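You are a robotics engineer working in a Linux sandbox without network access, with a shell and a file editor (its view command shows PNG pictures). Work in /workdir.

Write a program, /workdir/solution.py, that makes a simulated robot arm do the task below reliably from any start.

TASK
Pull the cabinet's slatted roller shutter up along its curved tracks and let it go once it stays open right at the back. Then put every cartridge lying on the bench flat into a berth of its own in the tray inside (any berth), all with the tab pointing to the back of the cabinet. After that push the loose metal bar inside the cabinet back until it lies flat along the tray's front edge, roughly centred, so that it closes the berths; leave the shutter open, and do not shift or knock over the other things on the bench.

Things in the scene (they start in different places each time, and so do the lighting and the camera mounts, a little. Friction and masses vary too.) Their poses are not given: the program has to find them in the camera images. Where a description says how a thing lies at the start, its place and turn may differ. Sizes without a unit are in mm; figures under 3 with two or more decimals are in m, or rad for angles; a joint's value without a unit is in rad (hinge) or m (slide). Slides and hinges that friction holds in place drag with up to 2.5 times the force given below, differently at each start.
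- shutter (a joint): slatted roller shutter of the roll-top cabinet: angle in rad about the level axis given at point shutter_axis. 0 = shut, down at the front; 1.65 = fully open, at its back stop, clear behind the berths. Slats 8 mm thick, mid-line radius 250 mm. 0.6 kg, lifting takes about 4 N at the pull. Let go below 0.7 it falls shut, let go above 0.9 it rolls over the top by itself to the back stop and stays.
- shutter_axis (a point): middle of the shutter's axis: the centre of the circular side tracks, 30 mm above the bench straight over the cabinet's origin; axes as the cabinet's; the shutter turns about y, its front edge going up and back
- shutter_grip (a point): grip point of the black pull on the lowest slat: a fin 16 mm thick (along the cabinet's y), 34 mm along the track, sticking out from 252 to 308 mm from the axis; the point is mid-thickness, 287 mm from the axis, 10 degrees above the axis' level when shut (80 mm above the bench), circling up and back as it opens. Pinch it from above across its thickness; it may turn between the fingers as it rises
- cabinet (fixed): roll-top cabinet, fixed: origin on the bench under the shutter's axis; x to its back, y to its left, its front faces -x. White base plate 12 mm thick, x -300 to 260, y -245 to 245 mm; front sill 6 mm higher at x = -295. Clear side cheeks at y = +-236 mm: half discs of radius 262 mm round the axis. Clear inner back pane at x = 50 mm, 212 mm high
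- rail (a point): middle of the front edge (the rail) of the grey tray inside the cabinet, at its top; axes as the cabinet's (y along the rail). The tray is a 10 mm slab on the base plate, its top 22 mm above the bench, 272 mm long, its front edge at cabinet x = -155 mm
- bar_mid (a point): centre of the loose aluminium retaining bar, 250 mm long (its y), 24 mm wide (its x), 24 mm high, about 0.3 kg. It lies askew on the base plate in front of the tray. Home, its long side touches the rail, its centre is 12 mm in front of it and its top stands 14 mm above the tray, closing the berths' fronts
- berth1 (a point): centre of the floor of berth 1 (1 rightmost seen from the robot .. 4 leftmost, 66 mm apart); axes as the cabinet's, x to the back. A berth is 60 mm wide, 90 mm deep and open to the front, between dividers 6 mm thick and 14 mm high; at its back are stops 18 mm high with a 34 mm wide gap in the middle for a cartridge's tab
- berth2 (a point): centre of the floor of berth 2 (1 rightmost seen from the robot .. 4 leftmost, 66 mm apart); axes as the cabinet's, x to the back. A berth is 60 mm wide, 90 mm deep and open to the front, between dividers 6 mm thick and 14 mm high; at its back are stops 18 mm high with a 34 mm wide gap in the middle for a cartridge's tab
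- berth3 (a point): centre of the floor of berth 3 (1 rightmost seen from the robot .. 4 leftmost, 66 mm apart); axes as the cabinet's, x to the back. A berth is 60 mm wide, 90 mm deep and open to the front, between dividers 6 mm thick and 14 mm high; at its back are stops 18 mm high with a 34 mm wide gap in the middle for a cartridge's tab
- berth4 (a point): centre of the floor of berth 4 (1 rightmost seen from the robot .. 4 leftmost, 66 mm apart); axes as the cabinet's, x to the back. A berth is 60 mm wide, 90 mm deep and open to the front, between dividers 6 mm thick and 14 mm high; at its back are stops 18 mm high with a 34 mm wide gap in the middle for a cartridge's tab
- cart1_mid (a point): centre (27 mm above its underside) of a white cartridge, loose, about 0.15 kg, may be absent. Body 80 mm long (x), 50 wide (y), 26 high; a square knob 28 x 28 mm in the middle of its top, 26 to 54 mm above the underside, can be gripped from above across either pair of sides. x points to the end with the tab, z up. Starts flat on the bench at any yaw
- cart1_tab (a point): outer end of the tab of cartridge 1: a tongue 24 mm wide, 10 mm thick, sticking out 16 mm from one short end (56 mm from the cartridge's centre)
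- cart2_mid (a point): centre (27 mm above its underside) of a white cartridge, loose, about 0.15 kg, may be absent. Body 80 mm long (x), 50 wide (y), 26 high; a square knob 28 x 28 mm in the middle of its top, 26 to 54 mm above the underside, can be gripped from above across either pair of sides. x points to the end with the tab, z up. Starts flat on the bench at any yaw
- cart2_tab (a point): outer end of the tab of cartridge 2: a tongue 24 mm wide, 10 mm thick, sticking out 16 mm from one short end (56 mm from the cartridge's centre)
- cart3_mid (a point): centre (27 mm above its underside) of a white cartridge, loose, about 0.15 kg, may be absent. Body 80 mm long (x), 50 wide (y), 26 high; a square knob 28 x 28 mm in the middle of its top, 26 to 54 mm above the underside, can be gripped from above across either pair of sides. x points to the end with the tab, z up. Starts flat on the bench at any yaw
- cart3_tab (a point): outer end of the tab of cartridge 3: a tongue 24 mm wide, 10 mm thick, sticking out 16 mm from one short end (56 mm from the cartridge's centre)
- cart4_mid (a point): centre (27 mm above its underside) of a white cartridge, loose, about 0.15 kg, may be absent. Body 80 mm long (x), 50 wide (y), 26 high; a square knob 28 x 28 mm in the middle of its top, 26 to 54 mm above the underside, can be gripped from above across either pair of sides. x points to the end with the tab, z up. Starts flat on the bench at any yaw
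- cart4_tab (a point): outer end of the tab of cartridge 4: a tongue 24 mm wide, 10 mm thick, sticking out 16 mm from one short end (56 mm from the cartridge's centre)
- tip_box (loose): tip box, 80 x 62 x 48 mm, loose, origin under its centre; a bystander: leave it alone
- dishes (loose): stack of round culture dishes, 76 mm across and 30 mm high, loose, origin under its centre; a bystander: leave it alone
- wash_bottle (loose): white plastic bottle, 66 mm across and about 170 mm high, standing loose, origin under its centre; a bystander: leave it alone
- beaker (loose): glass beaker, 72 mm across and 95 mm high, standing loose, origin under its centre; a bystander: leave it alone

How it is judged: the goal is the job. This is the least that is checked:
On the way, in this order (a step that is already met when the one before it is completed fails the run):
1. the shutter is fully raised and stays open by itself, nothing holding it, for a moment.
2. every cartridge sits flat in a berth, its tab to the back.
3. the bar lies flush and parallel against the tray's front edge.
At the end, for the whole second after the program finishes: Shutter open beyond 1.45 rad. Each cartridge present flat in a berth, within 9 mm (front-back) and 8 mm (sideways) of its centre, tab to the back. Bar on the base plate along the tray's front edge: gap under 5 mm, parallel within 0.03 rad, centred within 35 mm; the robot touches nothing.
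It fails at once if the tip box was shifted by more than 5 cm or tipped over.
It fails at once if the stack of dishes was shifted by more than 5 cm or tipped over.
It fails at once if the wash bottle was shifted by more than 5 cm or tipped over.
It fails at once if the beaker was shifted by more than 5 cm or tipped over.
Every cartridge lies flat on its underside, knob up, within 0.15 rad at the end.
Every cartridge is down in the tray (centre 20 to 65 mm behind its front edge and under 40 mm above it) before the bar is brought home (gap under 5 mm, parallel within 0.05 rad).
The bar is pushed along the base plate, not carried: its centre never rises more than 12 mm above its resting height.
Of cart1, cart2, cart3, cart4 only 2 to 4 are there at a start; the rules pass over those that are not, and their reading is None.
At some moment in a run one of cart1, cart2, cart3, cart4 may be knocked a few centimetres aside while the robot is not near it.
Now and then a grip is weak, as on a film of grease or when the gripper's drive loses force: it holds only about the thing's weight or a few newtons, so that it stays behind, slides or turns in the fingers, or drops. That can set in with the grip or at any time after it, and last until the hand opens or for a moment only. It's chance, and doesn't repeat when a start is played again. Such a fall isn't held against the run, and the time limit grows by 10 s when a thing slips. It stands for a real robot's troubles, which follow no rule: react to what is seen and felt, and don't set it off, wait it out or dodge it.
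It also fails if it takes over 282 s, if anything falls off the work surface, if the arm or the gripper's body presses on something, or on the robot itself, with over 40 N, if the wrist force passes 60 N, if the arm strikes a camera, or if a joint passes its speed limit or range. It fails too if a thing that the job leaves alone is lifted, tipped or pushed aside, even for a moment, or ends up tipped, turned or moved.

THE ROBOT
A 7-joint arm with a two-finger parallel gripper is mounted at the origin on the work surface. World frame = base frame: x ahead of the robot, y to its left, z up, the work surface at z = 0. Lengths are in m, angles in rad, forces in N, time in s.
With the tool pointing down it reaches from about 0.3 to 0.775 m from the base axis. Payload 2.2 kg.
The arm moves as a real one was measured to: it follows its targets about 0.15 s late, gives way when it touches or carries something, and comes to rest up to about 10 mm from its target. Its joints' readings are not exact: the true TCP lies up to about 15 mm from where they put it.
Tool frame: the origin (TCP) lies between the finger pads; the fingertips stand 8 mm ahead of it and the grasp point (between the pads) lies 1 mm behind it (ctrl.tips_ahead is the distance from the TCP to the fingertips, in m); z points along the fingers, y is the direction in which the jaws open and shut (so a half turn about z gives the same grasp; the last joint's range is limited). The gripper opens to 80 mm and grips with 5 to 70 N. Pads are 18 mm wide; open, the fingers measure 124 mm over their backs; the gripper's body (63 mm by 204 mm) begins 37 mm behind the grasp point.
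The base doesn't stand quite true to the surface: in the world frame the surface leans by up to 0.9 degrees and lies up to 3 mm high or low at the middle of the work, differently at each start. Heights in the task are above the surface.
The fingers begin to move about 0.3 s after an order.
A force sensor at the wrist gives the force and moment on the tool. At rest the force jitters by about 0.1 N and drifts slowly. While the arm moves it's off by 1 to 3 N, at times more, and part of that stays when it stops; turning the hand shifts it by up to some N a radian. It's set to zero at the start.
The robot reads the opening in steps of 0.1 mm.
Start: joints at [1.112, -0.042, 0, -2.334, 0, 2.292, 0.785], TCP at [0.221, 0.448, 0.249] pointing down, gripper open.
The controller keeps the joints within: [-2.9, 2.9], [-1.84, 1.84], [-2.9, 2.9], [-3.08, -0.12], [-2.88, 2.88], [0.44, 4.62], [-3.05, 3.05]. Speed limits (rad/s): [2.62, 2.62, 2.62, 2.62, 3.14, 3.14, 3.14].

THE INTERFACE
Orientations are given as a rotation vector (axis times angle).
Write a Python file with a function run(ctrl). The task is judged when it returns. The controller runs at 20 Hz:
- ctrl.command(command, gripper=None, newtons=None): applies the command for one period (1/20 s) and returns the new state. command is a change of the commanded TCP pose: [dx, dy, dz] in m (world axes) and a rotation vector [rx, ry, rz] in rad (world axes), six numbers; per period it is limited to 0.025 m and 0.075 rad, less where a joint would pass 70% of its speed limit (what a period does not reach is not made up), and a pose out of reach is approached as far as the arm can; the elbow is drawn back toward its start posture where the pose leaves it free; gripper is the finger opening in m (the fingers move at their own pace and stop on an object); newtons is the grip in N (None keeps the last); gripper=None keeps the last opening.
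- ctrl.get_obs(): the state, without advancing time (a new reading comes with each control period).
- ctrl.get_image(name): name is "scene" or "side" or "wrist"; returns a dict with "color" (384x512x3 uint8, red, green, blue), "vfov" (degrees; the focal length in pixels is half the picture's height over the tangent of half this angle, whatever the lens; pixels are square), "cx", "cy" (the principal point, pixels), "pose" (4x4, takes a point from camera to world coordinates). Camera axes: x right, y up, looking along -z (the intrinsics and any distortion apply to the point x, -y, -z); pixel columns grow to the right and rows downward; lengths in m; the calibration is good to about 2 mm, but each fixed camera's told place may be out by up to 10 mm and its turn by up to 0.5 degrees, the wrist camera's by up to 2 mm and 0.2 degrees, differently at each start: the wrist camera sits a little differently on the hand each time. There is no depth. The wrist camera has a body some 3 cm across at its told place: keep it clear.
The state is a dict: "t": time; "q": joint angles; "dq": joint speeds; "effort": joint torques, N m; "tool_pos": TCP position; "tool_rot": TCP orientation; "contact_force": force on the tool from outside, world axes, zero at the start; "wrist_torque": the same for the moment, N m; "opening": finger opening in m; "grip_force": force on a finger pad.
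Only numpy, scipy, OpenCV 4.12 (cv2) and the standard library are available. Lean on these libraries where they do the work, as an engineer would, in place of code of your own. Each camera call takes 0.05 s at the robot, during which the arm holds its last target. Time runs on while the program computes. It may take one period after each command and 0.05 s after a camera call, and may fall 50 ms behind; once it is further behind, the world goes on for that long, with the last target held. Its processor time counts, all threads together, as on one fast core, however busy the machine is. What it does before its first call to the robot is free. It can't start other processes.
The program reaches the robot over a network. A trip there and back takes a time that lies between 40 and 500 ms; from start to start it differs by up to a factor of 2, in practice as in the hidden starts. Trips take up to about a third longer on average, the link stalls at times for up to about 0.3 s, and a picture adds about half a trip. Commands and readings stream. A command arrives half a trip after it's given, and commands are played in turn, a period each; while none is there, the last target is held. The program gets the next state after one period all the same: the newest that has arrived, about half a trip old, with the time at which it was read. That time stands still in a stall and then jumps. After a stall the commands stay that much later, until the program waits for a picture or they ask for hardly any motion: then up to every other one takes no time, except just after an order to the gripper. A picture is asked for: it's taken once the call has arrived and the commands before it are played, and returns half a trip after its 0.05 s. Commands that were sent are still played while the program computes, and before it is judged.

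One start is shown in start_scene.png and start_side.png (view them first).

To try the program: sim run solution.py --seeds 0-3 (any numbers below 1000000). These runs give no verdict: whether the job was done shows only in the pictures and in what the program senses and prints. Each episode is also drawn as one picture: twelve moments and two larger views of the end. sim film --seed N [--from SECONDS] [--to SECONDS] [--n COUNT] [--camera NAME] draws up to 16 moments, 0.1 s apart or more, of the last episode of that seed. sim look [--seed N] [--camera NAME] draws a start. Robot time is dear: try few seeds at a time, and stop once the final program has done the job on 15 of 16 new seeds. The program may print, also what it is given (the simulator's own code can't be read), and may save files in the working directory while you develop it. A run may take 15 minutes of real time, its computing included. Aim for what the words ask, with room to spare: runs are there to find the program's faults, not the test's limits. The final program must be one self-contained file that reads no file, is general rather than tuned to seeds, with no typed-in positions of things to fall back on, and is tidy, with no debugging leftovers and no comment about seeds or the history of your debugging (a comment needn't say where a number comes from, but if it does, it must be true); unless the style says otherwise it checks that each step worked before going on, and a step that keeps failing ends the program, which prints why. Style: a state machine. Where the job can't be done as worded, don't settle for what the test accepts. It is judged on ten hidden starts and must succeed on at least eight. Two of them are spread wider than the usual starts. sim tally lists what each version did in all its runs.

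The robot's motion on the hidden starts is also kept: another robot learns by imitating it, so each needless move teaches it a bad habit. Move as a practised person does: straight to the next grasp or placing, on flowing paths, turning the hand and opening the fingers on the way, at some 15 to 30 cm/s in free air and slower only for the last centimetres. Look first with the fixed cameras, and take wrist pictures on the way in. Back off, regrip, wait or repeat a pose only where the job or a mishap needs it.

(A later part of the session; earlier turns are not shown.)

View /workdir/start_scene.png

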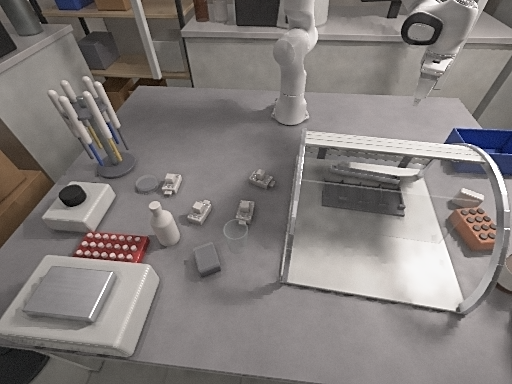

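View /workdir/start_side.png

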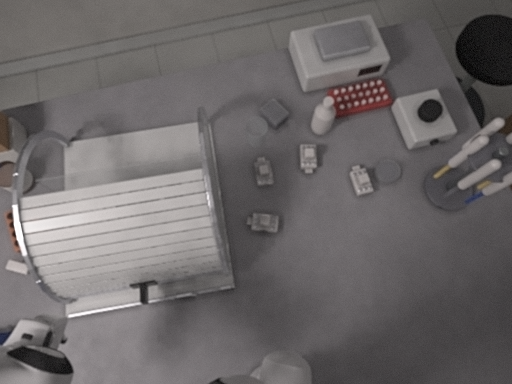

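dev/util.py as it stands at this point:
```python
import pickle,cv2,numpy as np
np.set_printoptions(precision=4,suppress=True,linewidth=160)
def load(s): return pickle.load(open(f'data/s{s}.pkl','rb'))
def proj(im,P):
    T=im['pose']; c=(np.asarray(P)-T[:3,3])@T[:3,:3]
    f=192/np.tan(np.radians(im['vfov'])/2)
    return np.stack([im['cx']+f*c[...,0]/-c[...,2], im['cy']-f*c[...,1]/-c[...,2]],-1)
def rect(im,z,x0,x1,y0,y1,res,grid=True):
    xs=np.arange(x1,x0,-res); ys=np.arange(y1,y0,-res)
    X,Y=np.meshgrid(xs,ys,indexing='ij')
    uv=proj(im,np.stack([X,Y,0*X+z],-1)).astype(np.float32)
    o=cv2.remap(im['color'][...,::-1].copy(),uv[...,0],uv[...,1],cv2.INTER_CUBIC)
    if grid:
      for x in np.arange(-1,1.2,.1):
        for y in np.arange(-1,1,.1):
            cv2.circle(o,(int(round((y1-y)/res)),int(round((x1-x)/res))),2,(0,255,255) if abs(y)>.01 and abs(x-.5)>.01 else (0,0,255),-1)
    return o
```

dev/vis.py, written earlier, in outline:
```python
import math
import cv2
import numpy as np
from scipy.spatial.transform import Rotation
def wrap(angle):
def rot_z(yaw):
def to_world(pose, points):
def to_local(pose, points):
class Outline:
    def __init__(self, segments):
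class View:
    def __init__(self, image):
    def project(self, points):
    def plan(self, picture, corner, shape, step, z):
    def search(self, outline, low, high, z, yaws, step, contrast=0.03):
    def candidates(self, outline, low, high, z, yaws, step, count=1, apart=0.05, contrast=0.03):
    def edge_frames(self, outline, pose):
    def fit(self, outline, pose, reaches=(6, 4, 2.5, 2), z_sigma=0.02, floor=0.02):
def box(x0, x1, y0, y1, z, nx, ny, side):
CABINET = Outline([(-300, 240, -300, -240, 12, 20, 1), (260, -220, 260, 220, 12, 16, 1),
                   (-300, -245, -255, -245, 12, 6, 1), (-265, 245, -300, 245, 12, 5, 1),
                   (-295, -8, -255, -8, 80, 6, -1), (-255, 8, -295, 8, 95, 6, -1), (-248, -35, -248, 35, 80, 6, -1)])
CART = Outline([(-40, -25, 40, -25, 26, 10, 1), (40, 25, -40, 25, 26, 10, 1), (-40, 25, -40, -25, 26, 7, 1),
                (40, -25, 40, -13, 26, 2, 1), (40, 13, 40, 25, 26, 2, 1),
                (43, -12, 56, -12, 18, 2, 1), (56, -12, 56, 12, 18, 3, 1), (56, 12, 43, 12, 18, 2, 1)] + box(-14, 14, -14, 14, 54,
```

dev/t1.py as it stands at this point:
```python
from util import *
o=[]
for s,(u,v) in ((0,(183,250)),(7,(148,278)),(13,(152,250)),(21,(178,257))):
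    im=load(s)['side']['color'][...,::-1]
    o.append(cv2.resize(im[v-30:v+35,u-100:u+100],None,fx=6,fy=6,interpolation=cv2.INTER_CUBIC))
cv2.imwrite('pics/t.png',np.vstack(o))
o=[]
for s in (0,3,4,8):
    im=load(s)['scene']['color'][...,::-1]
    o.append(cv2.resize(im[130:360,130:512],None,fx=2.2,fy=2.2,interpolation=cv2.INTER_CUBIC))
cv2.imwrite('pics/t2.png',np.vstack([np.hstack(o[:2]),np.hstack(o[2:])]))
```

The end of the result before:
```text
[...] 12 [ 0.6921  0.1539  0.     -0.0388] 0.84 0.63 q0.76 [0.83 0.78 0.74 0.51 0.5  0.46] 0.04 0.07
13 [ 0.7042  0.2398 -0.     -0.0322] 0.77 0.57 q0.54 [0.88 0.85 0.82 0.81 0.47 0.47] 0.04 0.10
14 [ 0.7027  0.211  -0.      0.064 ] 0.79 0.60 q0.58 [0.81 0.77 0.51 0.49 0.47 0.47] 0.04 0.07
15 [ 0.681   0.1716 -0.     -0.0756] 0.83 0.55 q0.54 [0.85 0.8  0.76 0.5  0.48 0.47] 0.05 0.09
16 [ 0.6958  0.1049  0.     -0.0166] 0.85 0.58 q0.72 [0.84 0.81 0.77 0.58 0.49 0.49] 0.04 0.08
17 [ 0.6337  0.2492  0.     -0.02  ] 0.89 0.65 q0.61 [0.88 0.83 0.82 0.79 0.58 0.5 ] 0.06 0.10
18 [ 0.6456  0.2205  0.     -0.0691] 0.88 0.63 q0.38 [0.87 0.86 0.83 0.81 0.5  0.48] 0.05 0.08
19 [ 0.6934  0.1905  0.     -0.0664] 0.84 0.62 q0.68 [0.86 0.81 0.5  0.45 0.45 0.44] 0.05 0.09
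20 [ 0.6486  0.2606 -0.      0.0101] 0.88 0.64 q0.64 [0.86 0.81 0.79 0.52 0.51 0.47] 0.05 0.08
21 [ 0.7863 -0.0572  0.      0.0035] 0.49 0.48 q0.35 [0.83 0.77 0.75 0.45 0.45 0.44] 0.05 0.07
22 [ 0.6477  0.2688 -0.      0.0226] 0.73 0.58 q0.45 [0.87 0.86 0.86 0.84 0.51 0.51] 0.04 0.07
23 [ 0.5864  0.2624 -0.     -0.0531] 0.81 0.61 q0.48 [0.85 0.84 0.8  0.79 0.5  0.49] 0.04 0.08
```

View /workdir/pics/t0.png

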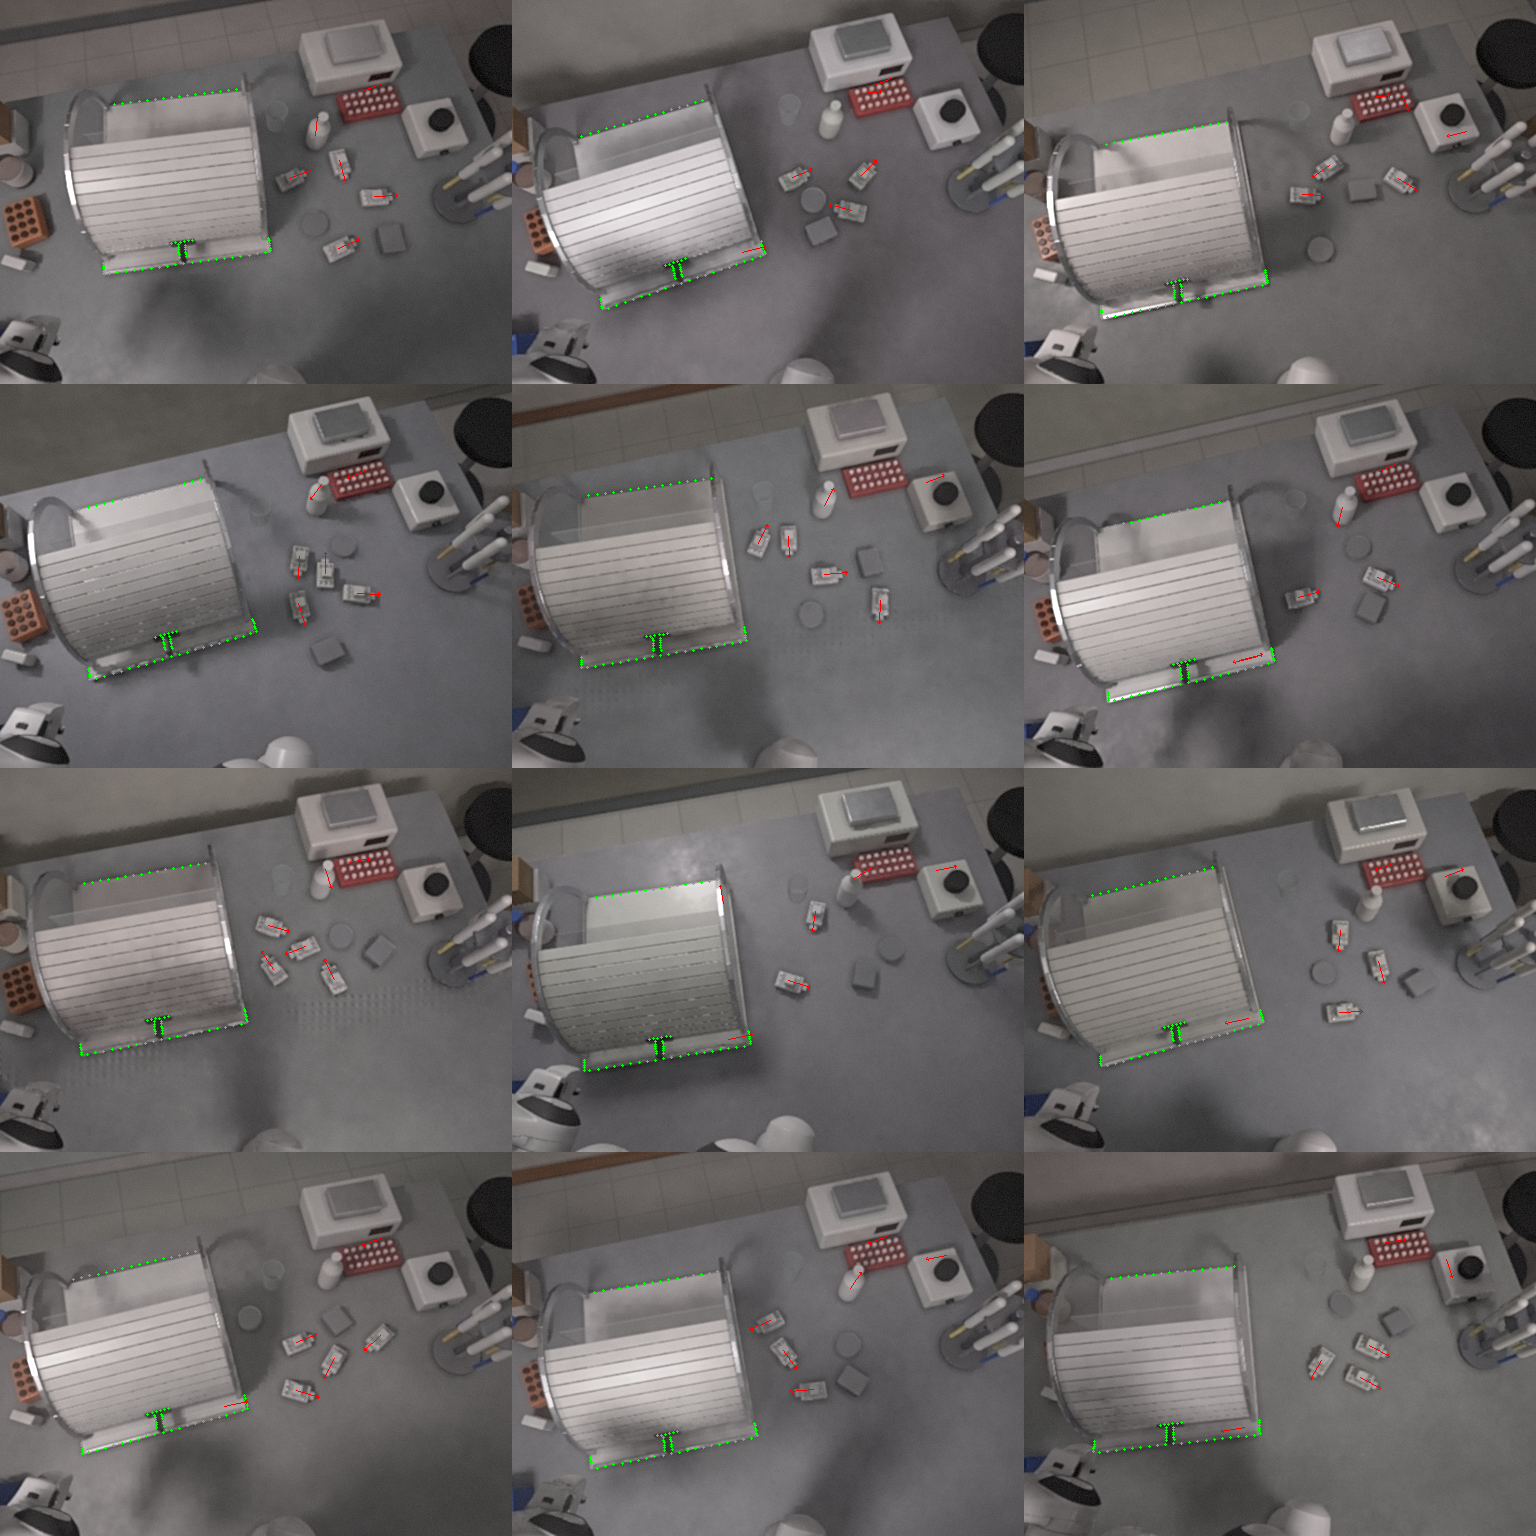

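```bash
cd /workdir; cat > dev/rec.py <<'E'

import pickle as _pk
class _Rec:
    def __init__(s,c): s.c=c; s.tips_ahead=c.tips_ahead; s.MotionError=c.MotionError; s.log=[]; s.ims=[]
    def command(s,cmd,gripper=None,newtons=None):
        o=s.c.command(cmd,gripper=gripper,newtons=newtons); s.log.append((np.array(cmd),gripper,newtons,o)); return o
    def get_obs(s): return s.c.get_obs()
    def get_image(s,n):
        im=s.c.get_image(n); s.ims.append((n,len(s.log),im,s.c.get_obs())); return im
_run=run
def run(ctrl):
    r=_Rec(ctrl)
    try: _run(r)
    finally:
        with open('data/r@TAG@.pkl','wb') as f: _pk.dump({'log':r.log,'ims':r.ims},f)
E
cat > dev/go.sh <<'E'
#!/bin/bash
# go.sh "files" seeds...
f=$1; shift
for s in "$@"; do cat $f dev/rec.py | sed "s/@TAG@/last/" > dev/_run.py; sim run dev/_run.py --seeds $s; mv data/rlast.pkl data/r$s.pkl; done
E
chmod +x dev/go.sh
cat > dev/probe.py <<'E'

def hand_rot(h): return Rotation.from_euler('ZYX',[h[3],-h[4],np.pi])
class A:
    def __init__(s,c):
        s.c=c; o=c.get_obs(); R=Rotation.from_rotvec(o['tool_rot']).as_matrix()
        s.h=np.array([*o['tool_pos'],math.atan2(R[1,0],R[0,0]),0])
    def step(s,h,**k):
        o=s.c.command(np.r_[h[:3]-s.h[:3],(hand_rot(h)*hand_rot(s.h).inv()).as_rotvec()],**k); s.h=np.array(h); return o
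    def go(s,h,v=.2,wait=0,**k):
        h=np.array(h,float); a=s.h.copy(); n=int(20*max(np.linalg.norm(h[:3]-a[:3])/v,abs(h[3:]-a[3:]).max()/.8,.6))
        for i in range(1,n+1): s.step(a+(h-a)*(.5-.5*math.cos(math.pi*i/n)),**k)
        for i in range(wait): s.step(h)
def run(ctrl):
    v=View(ctrl.get_image('side')); a=A(ctrl)
    c=v.candidates(CABINET,(0.45,-0.45),(0.95,0.5),0,np.arange(-.45,.451,.025),0.005)
    cab,q=v.fit(CABINET,c[0][0],(3,2,2),1e-4)
    cs=v.candidates(CART,(0.15,-0.75),(0.85,0.1),0,np.arange(36)*np.pi/18,0.003,4)
    a.go([*to_world(cab,[-.31,0,.16]),cab[3],.45],gripper=.06)
    ctrl.get_image('wrist'); a.go(a.h); ctrl.get_image('wrist')
    a.go([*to_world(cab,[-.33,-.2,.3]),cab[3],0])
    cs=sorted([p for p,s in cs if s>.68],key=lambda p:p[0])
    p=cs[0]
    a.go([p[0],p[1],.22,0,0]); ctrl.get_image('wrist')
    a.go([p[0],p[1],.13,wrap(4*p[3])/4,0]); ctrl.get_image('wrist'); a.go(a.h); ctrl.get_image('wrist')
    for d in ([.004,0,0],[0,.004,0],[0,0,-.004],[-.008,-.008,0]):
        a.go(a.h+np.r_[d,0,0],wait=4)
E
dev/go.sh "dev/vis.py dev/probe.py" 0 11
cat > dev/plot.py <<'E'
from util import *
import sys
from scipy.spatial.transform import Rotation as R
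d=pickle.load(open(f'data/r{sys.argv[1]}.pkl','rb')); L=d['log']
t0,t1,st=(float(sys.argv[2]),float(sys.argv[3]),int(sys.argv[4])) if len(sys.argv)>2 else (0,999,4)
p=L[0][3]['tool_pos'].copy(); r=R.from_rotvec(L[0][3]['tool_rot'])
ii={k:n for n,k,_,_ in d['ims']}
np.set_printoptions(precision=1,floatmode='fixed',sign=' ')
for i,(c,g,n,o) in enumerate(L):
    p=p+c[:3]; r=R.from_rotvec(c[3:])*r
    if not t0<=o['t']<=t1: continue
    if i in ii: print('  IMG',ii[i])
    if i%st==0: print(i,'%.2f'%o['t'],o['tool_pos']*1e3,(o['tool_pos']-p)*1e3,np.rint((R.from_rotvec(o['tool_rot'])*r.inv()).as_rotvec()*1e3).astype(int),o['contact_force'],'%.1f %.1f'%(o['opening']*1e3,o['grip_force']))
E
cat > dev/ims.py <<'E'
from util import *
import sys
o=[]
for s in sys.argv[2:]:
  for k,(n,_,im,ob) in enumerate(pickle.load(open(f'data/r{s}.pkl','rb'))['ims']):
    if n==sys.argv[1] or sys.argv[1]=='all':
        x=im['color'][...,::-1].copy(); cv2.putText(x,'%s #%d t%.1f'%(s,k,ob['t']),(5,20),0,.6,(0,255,255),2); o.append(x)
while len(o)%3: o.append(o[0]*0)
cv2.imwrite('pics/t.png',np.vstack([np.hstack(o[i:i+3]) for i in range(0,len(o),3)]))
E
python3 dev/plot.py 0; python3 dev/ims.py wrist 0 11
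```

View /workdir/pics/t.png

```text
seed 0: ran (12.07 s, 0.12 s of it while the program computed)
  peaks (forces smoothed over 0.04 s; joint_speed as a share of its limit): {'wrist_N': 1.61, 'joint_speed': 0.7}
seed 0 drawn, picture: /workdir/pics/film_25_0.png
1 run
seed 11: ran (12.96 s, 0.13 s of it while the program computed)
  peaks (forces smoothed over 0.04 s; joint_speed as a share of its limit): {'wrist_N': 2.17, 'joint_speed': 0.68}
seed 11 drawn, picture: /workdir/pics/film_26_11.png
1 run
  IMG side
0 0.33 [ 221.1  447.6  248.6] [-0.3  0.6  0.2] [-1  0  2] [-0.0  0.1  0.0] 80.5 0.0
4 0.53 [ 221.1  447.6  248.6] [-8.2 14.7  4.4] [-20  10  59] [ 0.0  0.1 -0.1] 80.5 0.0
8 0.72 [ 224.4  442.0  244.6] [-22.1  40.1   9.7] [-65  41 167] [-1.6  0.1  0.3] 79.8 0.0
12 0.93 [ 242.0  419.8  232.8] [-29.0  62.1  11.0] [-98  84 258] [ 0.0 -0.3 -1.5] 62.4 0.0
16 1.13 [ 263.9  383.3  221.3] [-35.7  77.2  15.0] [-104  123  321] [ 0.8  1.7 -0.2] 60.0 0.0
20 1.32 [ 291.6  333.3  206.6] [-37.2  79.6  16.0] [-93 148 349] [-1.1  0.3 -0.6] 60.0 0.0
24 1.52 [ 319.6  277.9  191.2] [-35.0  70.8  14.5] [-67 148 326] [-0.6  0.9  0.5] 60.0 0.0
28 1.73 [ 346.2  223.2  179.4] [-27.7  51.0  13.1] [-42 119 255] [ 2.1  0.4 -0.0] 60.0 0.0
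32 1.94 [ 365.1  179.6  172.8] [-19.2  26.0  12.1] [-38  65 155] [ 2.6 -1.1  0.0] 60.0 0.0
  IMG wrist
36 2.38 [ 382.5  147.1  159.6] [-3.1 -4.2 -0.4] [-26   7   2] [ 0.4 -0.9  0.0] 60.0 0.0
40 2.58 [ 382.7  148.9  159.6] [-2.8 -2.4 -0.4] [-22   6  -2] [ 0.6 -0.8  0.2] 60.0 0.0
44 2.78 [ 382.7  148.9  159.6] [-2.9 -2.4 -0.4] [-21   6  -3] [ 0.9 -0.6 -0.0] 60.0 0.0
  IMG wrist
48 3.20 [ 382.7  148.9  159.6] [-2.3  1.0 -2.8] [-22  -2  -3] [ 0.6 -0.7  0.2] 60.0 0.0
52 3.40 [ 382.9  148.6  159.6] [  2.5  26.3 -20.9] [-26 -60  -4] [-0.6 -0.3  0.0] 60.0 0.0
56 3.59 [ 390.7  134.8  164.0] [ 18.4  56.9 -47.9] [ -27 -121  -20] [ 0.4  0.7 -0.6] 60.0 0.0
60 3.80 [ 397.3   92.6  189.1] [ 34.2  65.8 -59.0] [ -42 -179  -31] [ 2.1 -1.0  0.4] 60.0 0.0
64 4.00 [ 385.6   41.4  228.2] [ 30.5  58.9 -51.3] [ -56 -181  -35] [-0.6  0.2 -0.2] 60.0 0.0
68 4.19 [368.0  -1.4 263.1] [ 17.5  41.8 -34.5] [ -40 -139  -28] [ 1.8 -2.9  1.0] 60.0 0.0
72 4.38 [357.8 -30.3 287.4] [  8.1  20.1 -11.4] [-22 -75 -20] [-1.0 -0.4  0.6] 60.0 0.0
76 4.58 [354.0 -41.3 294.5] [  5.2  37.9   5.3] [-11 -42 -23] [ 1.0 -0.7  0.2] 60.0 0.0
80 4.80 [350.6 -58.1 290.0] [  3.5  71.8  17.6] [-14 -27 -31] [ 0.4  0.0 -0.3] 60.0 0.0
84 5.00 [ 344.0 -101.1  276.2] [-1.2 88.7 23.6] [ -3  -8 -47] [ 2.0 -1.1  0.3] 60.0 0.0
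88 5.19 [ 340.4 -156.1  258.8] [-3.0 88.1 24.3] [ 13 -16 -55] [-0.1 -3.0 -0.8] 60.0 0.0
92 5.40 [ 337.1 -217.0  239.8] [-5.2 62.5 16.9] [  0 -19 -42] [-0.6  0.0 -1.9] 60.0 0.0
  IMG wrist
96 5.82 [ 339.4 -278.4  215.9] [-2.6  9.6 -2.6] [ -4  -3 -15] [ 0.8 -1.6 -0.1] 60.0 0.0
100 6.02 [ 341.6 -278.1  214.9] [-0.5  9.9 28.3] [ -5   0 -71] [ 0.7 -0.1  0.2] 60.0 0.0
104 6.22 [ 340.8 -276.8  202.8] [-1.2 11.2 59.6] [   5   -6 -124] [-0.2 -2.1  2.1] 60.0 0.0
  IMG wrist
108 6.64 [ 339.3 -275.2  123.8] [-2.7 12.8 -6.2] [  3   7 -18] [ 0.9 -0.5 -1.4] 60.0 0.0
112 6.83 [ 342.1 -279.1  122.9] [ 0.1  8.9 -7.1] [-3  5 -8] [ 0.8 -0.7  0.5] 60.0 0.0
116 7.04 [ 342.6 -279.6  122.9] [ 0.5  8.4 -7.1] [-1  3 -8] [ 0.5 -0.3  0.1] 60.0 0.0
  IMG wrist
120 7.47 [ 343.0 -279.3  122.0] [ 0.9  8.7 -8.1] [  5   0 -10] [ 0.6 -0.4 -0.1] 60.0 0.0
124 7.66 [ 343.1 -279.4  121.9] [-0.4  8.6 -8.1] [  5   0 -10] [ 0.6 -0.3 -0.1] 60.0 0.0
128 7.87 [ 344.3 -278.9  122.0] [-1.1  9.1 -8.0] [ 6 -2 -8] [ 0.8 -0.3  0.2] 60.0 0.0
132 8.06 [ 346.2 -278.7  122.6] [ 0.2  9.3 -7.4] [ 7 -5 -7] [ 0.7 -0.2 -0.2] 60.0 0.0
136 8.28 [ 347.5 -278.5  122.8] [ 1.5  9.4 -7.2] [ 9 -8 -6] [ 0.8 -0.3 -0.1] 60.0 0.0
140 8.46 [ 347.6 -278.5  122.6] [ 1.6  8.0 -7.4] [10 -9 -7] [ 0.5 -0.3  0.2] 60.0 0.0
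144 8.66 [ 347.9 -277.9  122.3] [ 1.9  6.7 -7.7] [13 -9 -6] [ 0.5 -0.9 -0.3] 60.0 0.0
148 8.86 [ 348.8 -276.5  122.0] [ 2.8  7.5 -8.0] [ 14 -10  -2] [ 0.4 -0.4 -0.4] 60.0 0.0
152 9.07 [ 349.2 -275.8  121.7] [ 3.2  8.2 -8.2] [15 -9  2] [ 0.4 -0.6 -0.0] 60.0 0.0
156 9.27 [ 349.0 -275.9  121.5] [ 3.0  8.1 -7.0] [15 -9  4] [ 0.7 -0.5  0.2] 60.0 0.0
160 9.45 [ 349.0 -275.8  121.3] [ 3.0  8.2 -5.3] [16 -9  5] [ 0.6 -0.4  0.1] 60.0 0.0
164 9.67 [ 349.0 -275.6  121.1] [ 3.0  8.4 -4.9] [ 18 -10   5] [ 0.4 -0.7  0.1] 60.0 0.0
168 9.87 [ 349.0 -275.5  121.0] [ 3.1  8.6 -5.0] [ 19 -10   5] [ 0.5 -0.6 -0.1] 60.0 0.0
172 10.07 [ 348.9 -275.5  120.9] [ 5.9 11.5 -5.1] [ 19 -10   6] [ 0.5 -0.6  0.2] 60.0 0.0
176 10.26 [ 348.1 -276.4  120.8] [ 8.9 14.4 -5.2] [ 19 -10   4] [ 0.2 -0.2 -0.2] 60.0 0.0
180 10.47 [ 344.2 -280.6  120.5] [ 6.2 11.4 -5.5] [18 -8 -4] [ 1.1  0.1 -0.0] 60.0 0.0
```

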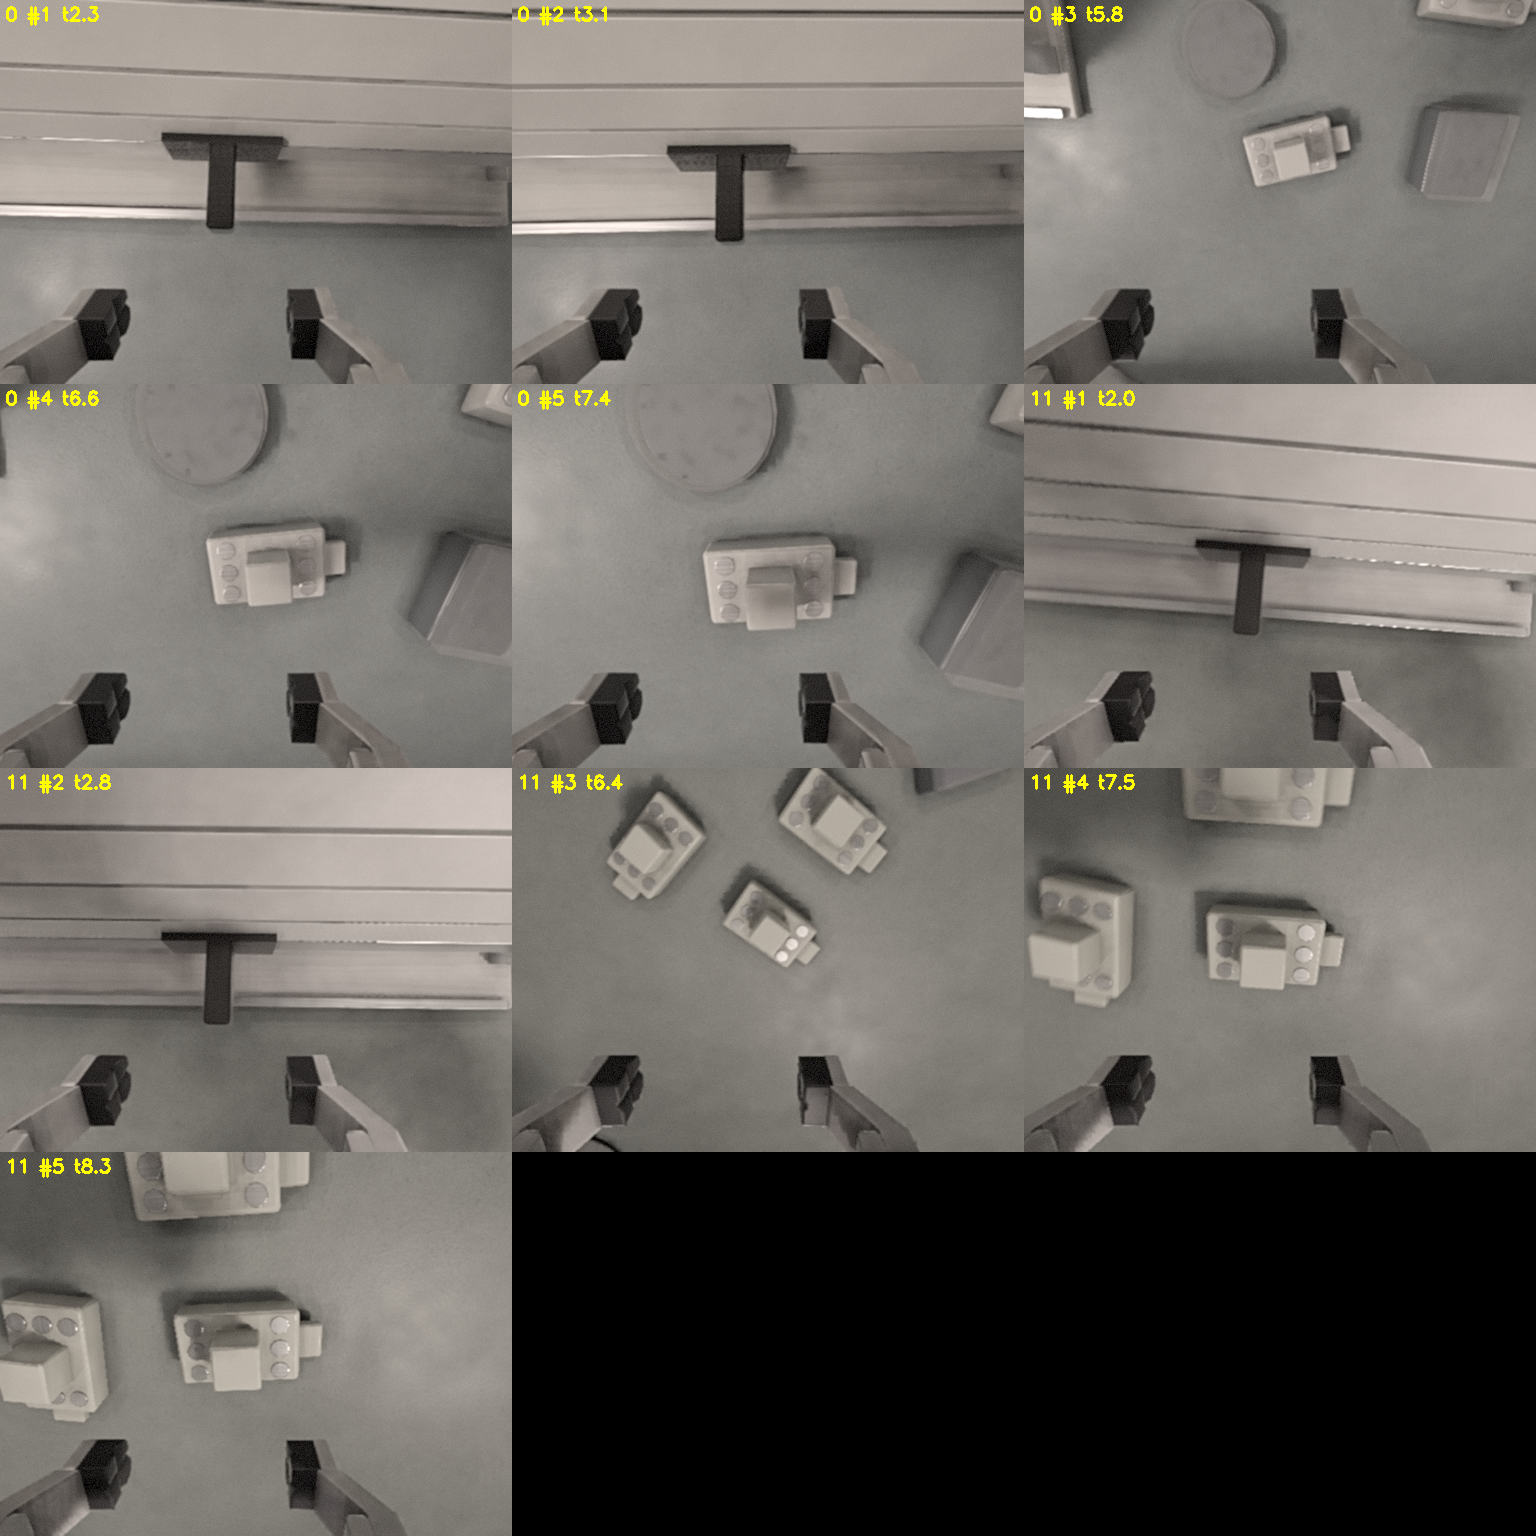

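```bash
cd /workdir; cat > dev/t3.py <<'E'
from util import *
from vis import *
PULL=Outline([(-298,-8,-256,-8,97,8,-1),(-256,8,-298,8,97,8,-1),(-300.4,6,-300.4,-6,100,4,-1),(-245,-33,-245,33,92,10,-1),(-300,200,-300,20,12,10,1),(-300,-20,-300,-200,12,10,1)])
o=[]
for s in (0,11):
    I=pickle.load(open(f'data/r{s}.pkl','rb'))['ims']
    v=View(I[0][2]); cs=v.candidates(CART,(0.15,-0.75),(0.85,0.1),0,np.arange(36)*np.pi/18,0.003,4); p0=sorted([p for p,s in cs if s>.68],key=lambda p:p[0])[0]
    print('side',v.fit(CART,p0,(2,2),1e-4))
    for k in (3,4,5):
        v=View(I[k][2]); c=v.candidates(CART,p0[:2]-.06,p0[:2]+.06,0,np.arange(36)*np.pi/18,0.003)[0]
        p,q=v.fit(CART,c[0],(10,6,3,2)); print(k,c,p,q, v.eye)
        r,w,_=v.last; print(np.round([np.median(r[CART.part==i]) for i in range(12)],1))
        if k==5:
            im=cv2.resize(v.color[...,::-1],None,fx=4,fy=4,interpolation=cv2.INTER_CUBIC); draw(v,CART,p,im,4); o.append(im[500:1060,640:1440])
    ob=I[5][3]; R=Rotation.from_rotvec(ob['tool_rot']).as_matrix(); print('cam in tool',(v.eye-ob['tool_pos'])@R, R.T@v.axes)
    v=View(I[2][2]); im=cv2.resize(v.color[...,::-1],None,fx=4,fy=4,interpolation=cv2.INTER_CUBIC); o.append(np.uint8(255*(im[500:1060,500:1300]/255)**.6))
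    o.append(np.uint8(255*(im[1100:,0:1600]/255)**.6))
cv2.imwrite('pics/t.png',np.vstack([np.hstack(o[:2]),np.hstack(o[3:5]),o[2]]))
E
python3 dev/t3.py
```

View /workdir/pics/t.png

```text
side (array([ 0.341 , -0.2891,  0.    ,  4.9264]), 0.6794770880103542)
3 (array([ 0.348 , -0.3   ,  0.    ,  4.8869]), 0.8594222068786621) [ 0.3501 -0.3016  0.005   4.9335] 0.6559593129475264 [ 0.4164 -0.2862  0.3061]
[ 0.2  0.  -0.   0.6 -0.2 -0.6 -0.2 -0.6 -1.3  1.2  1.2 -0.1]
4 (array([ 0.348 , -0.3   ,  0.    ,  4.8869]), 0.7966695427894592) [ 0.3505 -0.3002  0.0048  4.934 ] 0.6406505101986306 [ 0.4199 -0.2817  0.2293]
[ 0.2 -0.2  0.   1.2 -0.1 -0.3 -0.  -0.7 -0.3 -2.1  0.4 -0.1]
5 (array([ 0.348 , -0.3   ,  0.    ,  4.8869]), 0.6293424367904663) [ 0.3507 -0.3002  0.0049  4.9343] 0.5864881864943983 [ 0.4247 -0.2829  0.2058]
[ 0.  -0.   0.   1.8 -0.1 -0.4 -0.1  0.1 -0.5 -2.2  0.3 -0.7]
cam in tool [ 0.0798  0.0167 -0.084 ] [[ 0.0017  0.9311  0.3649]
 [ 1.     -0.001  -0.0019]
 [-0.0014  0.3649 -0.9311]]
side (array([ 0.3955, -0.2893,  0.    ,  4.0945]), 0.7133202081789495)
3 (array([ 0.393 , -0.297 ,  0.    ,  4.0143]), 0.7529764771461487) [ 0.3919 -0.2995 -0.0002  4.0555] 0.4654486543468004 [ 0.4682 -0.2951  0.3087]
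[-0.5 -0.2  0.1  0.   0.4  0.1 -0.3  0.5 -2.4  0.4 -2.2  1.3]
4 (array([ 0.39  , -0.297 ,  0.    ,  4.0143]), 0.7430660724639893) [ 0.3899 -0.2956 -0.0022  4.0728] 0.4705001186018785 [ 0.451  -0.3411  0.2209]
[ 0.4  0.1 -0.1  0.5 -0.1  0.2 -0.5  0.3 -1.3  1.   1.7  0.9]
5 (array([ 0.39  , -0.297 ,  0.    ,  4.0143]), 0.7113186717033386) [ 0.39   -0.2952 -0.0013  4.0836] 0.47978557343327416 [ 0.4472 -0.3514  0.2078]
[ 0.4 -0.   0.3  0.5 -0.1 -0.2 -0.6  0.2 -1.6  0.8  1.5 -0.4]
cam in tool [ 0.0794  0.0168 -0.0846] [[ 0.0018  0.9316  0.3634]
 [ 1.     -0.0018 -0.0005]
 [ 0.0002  0.3634 -0.9316]]
```

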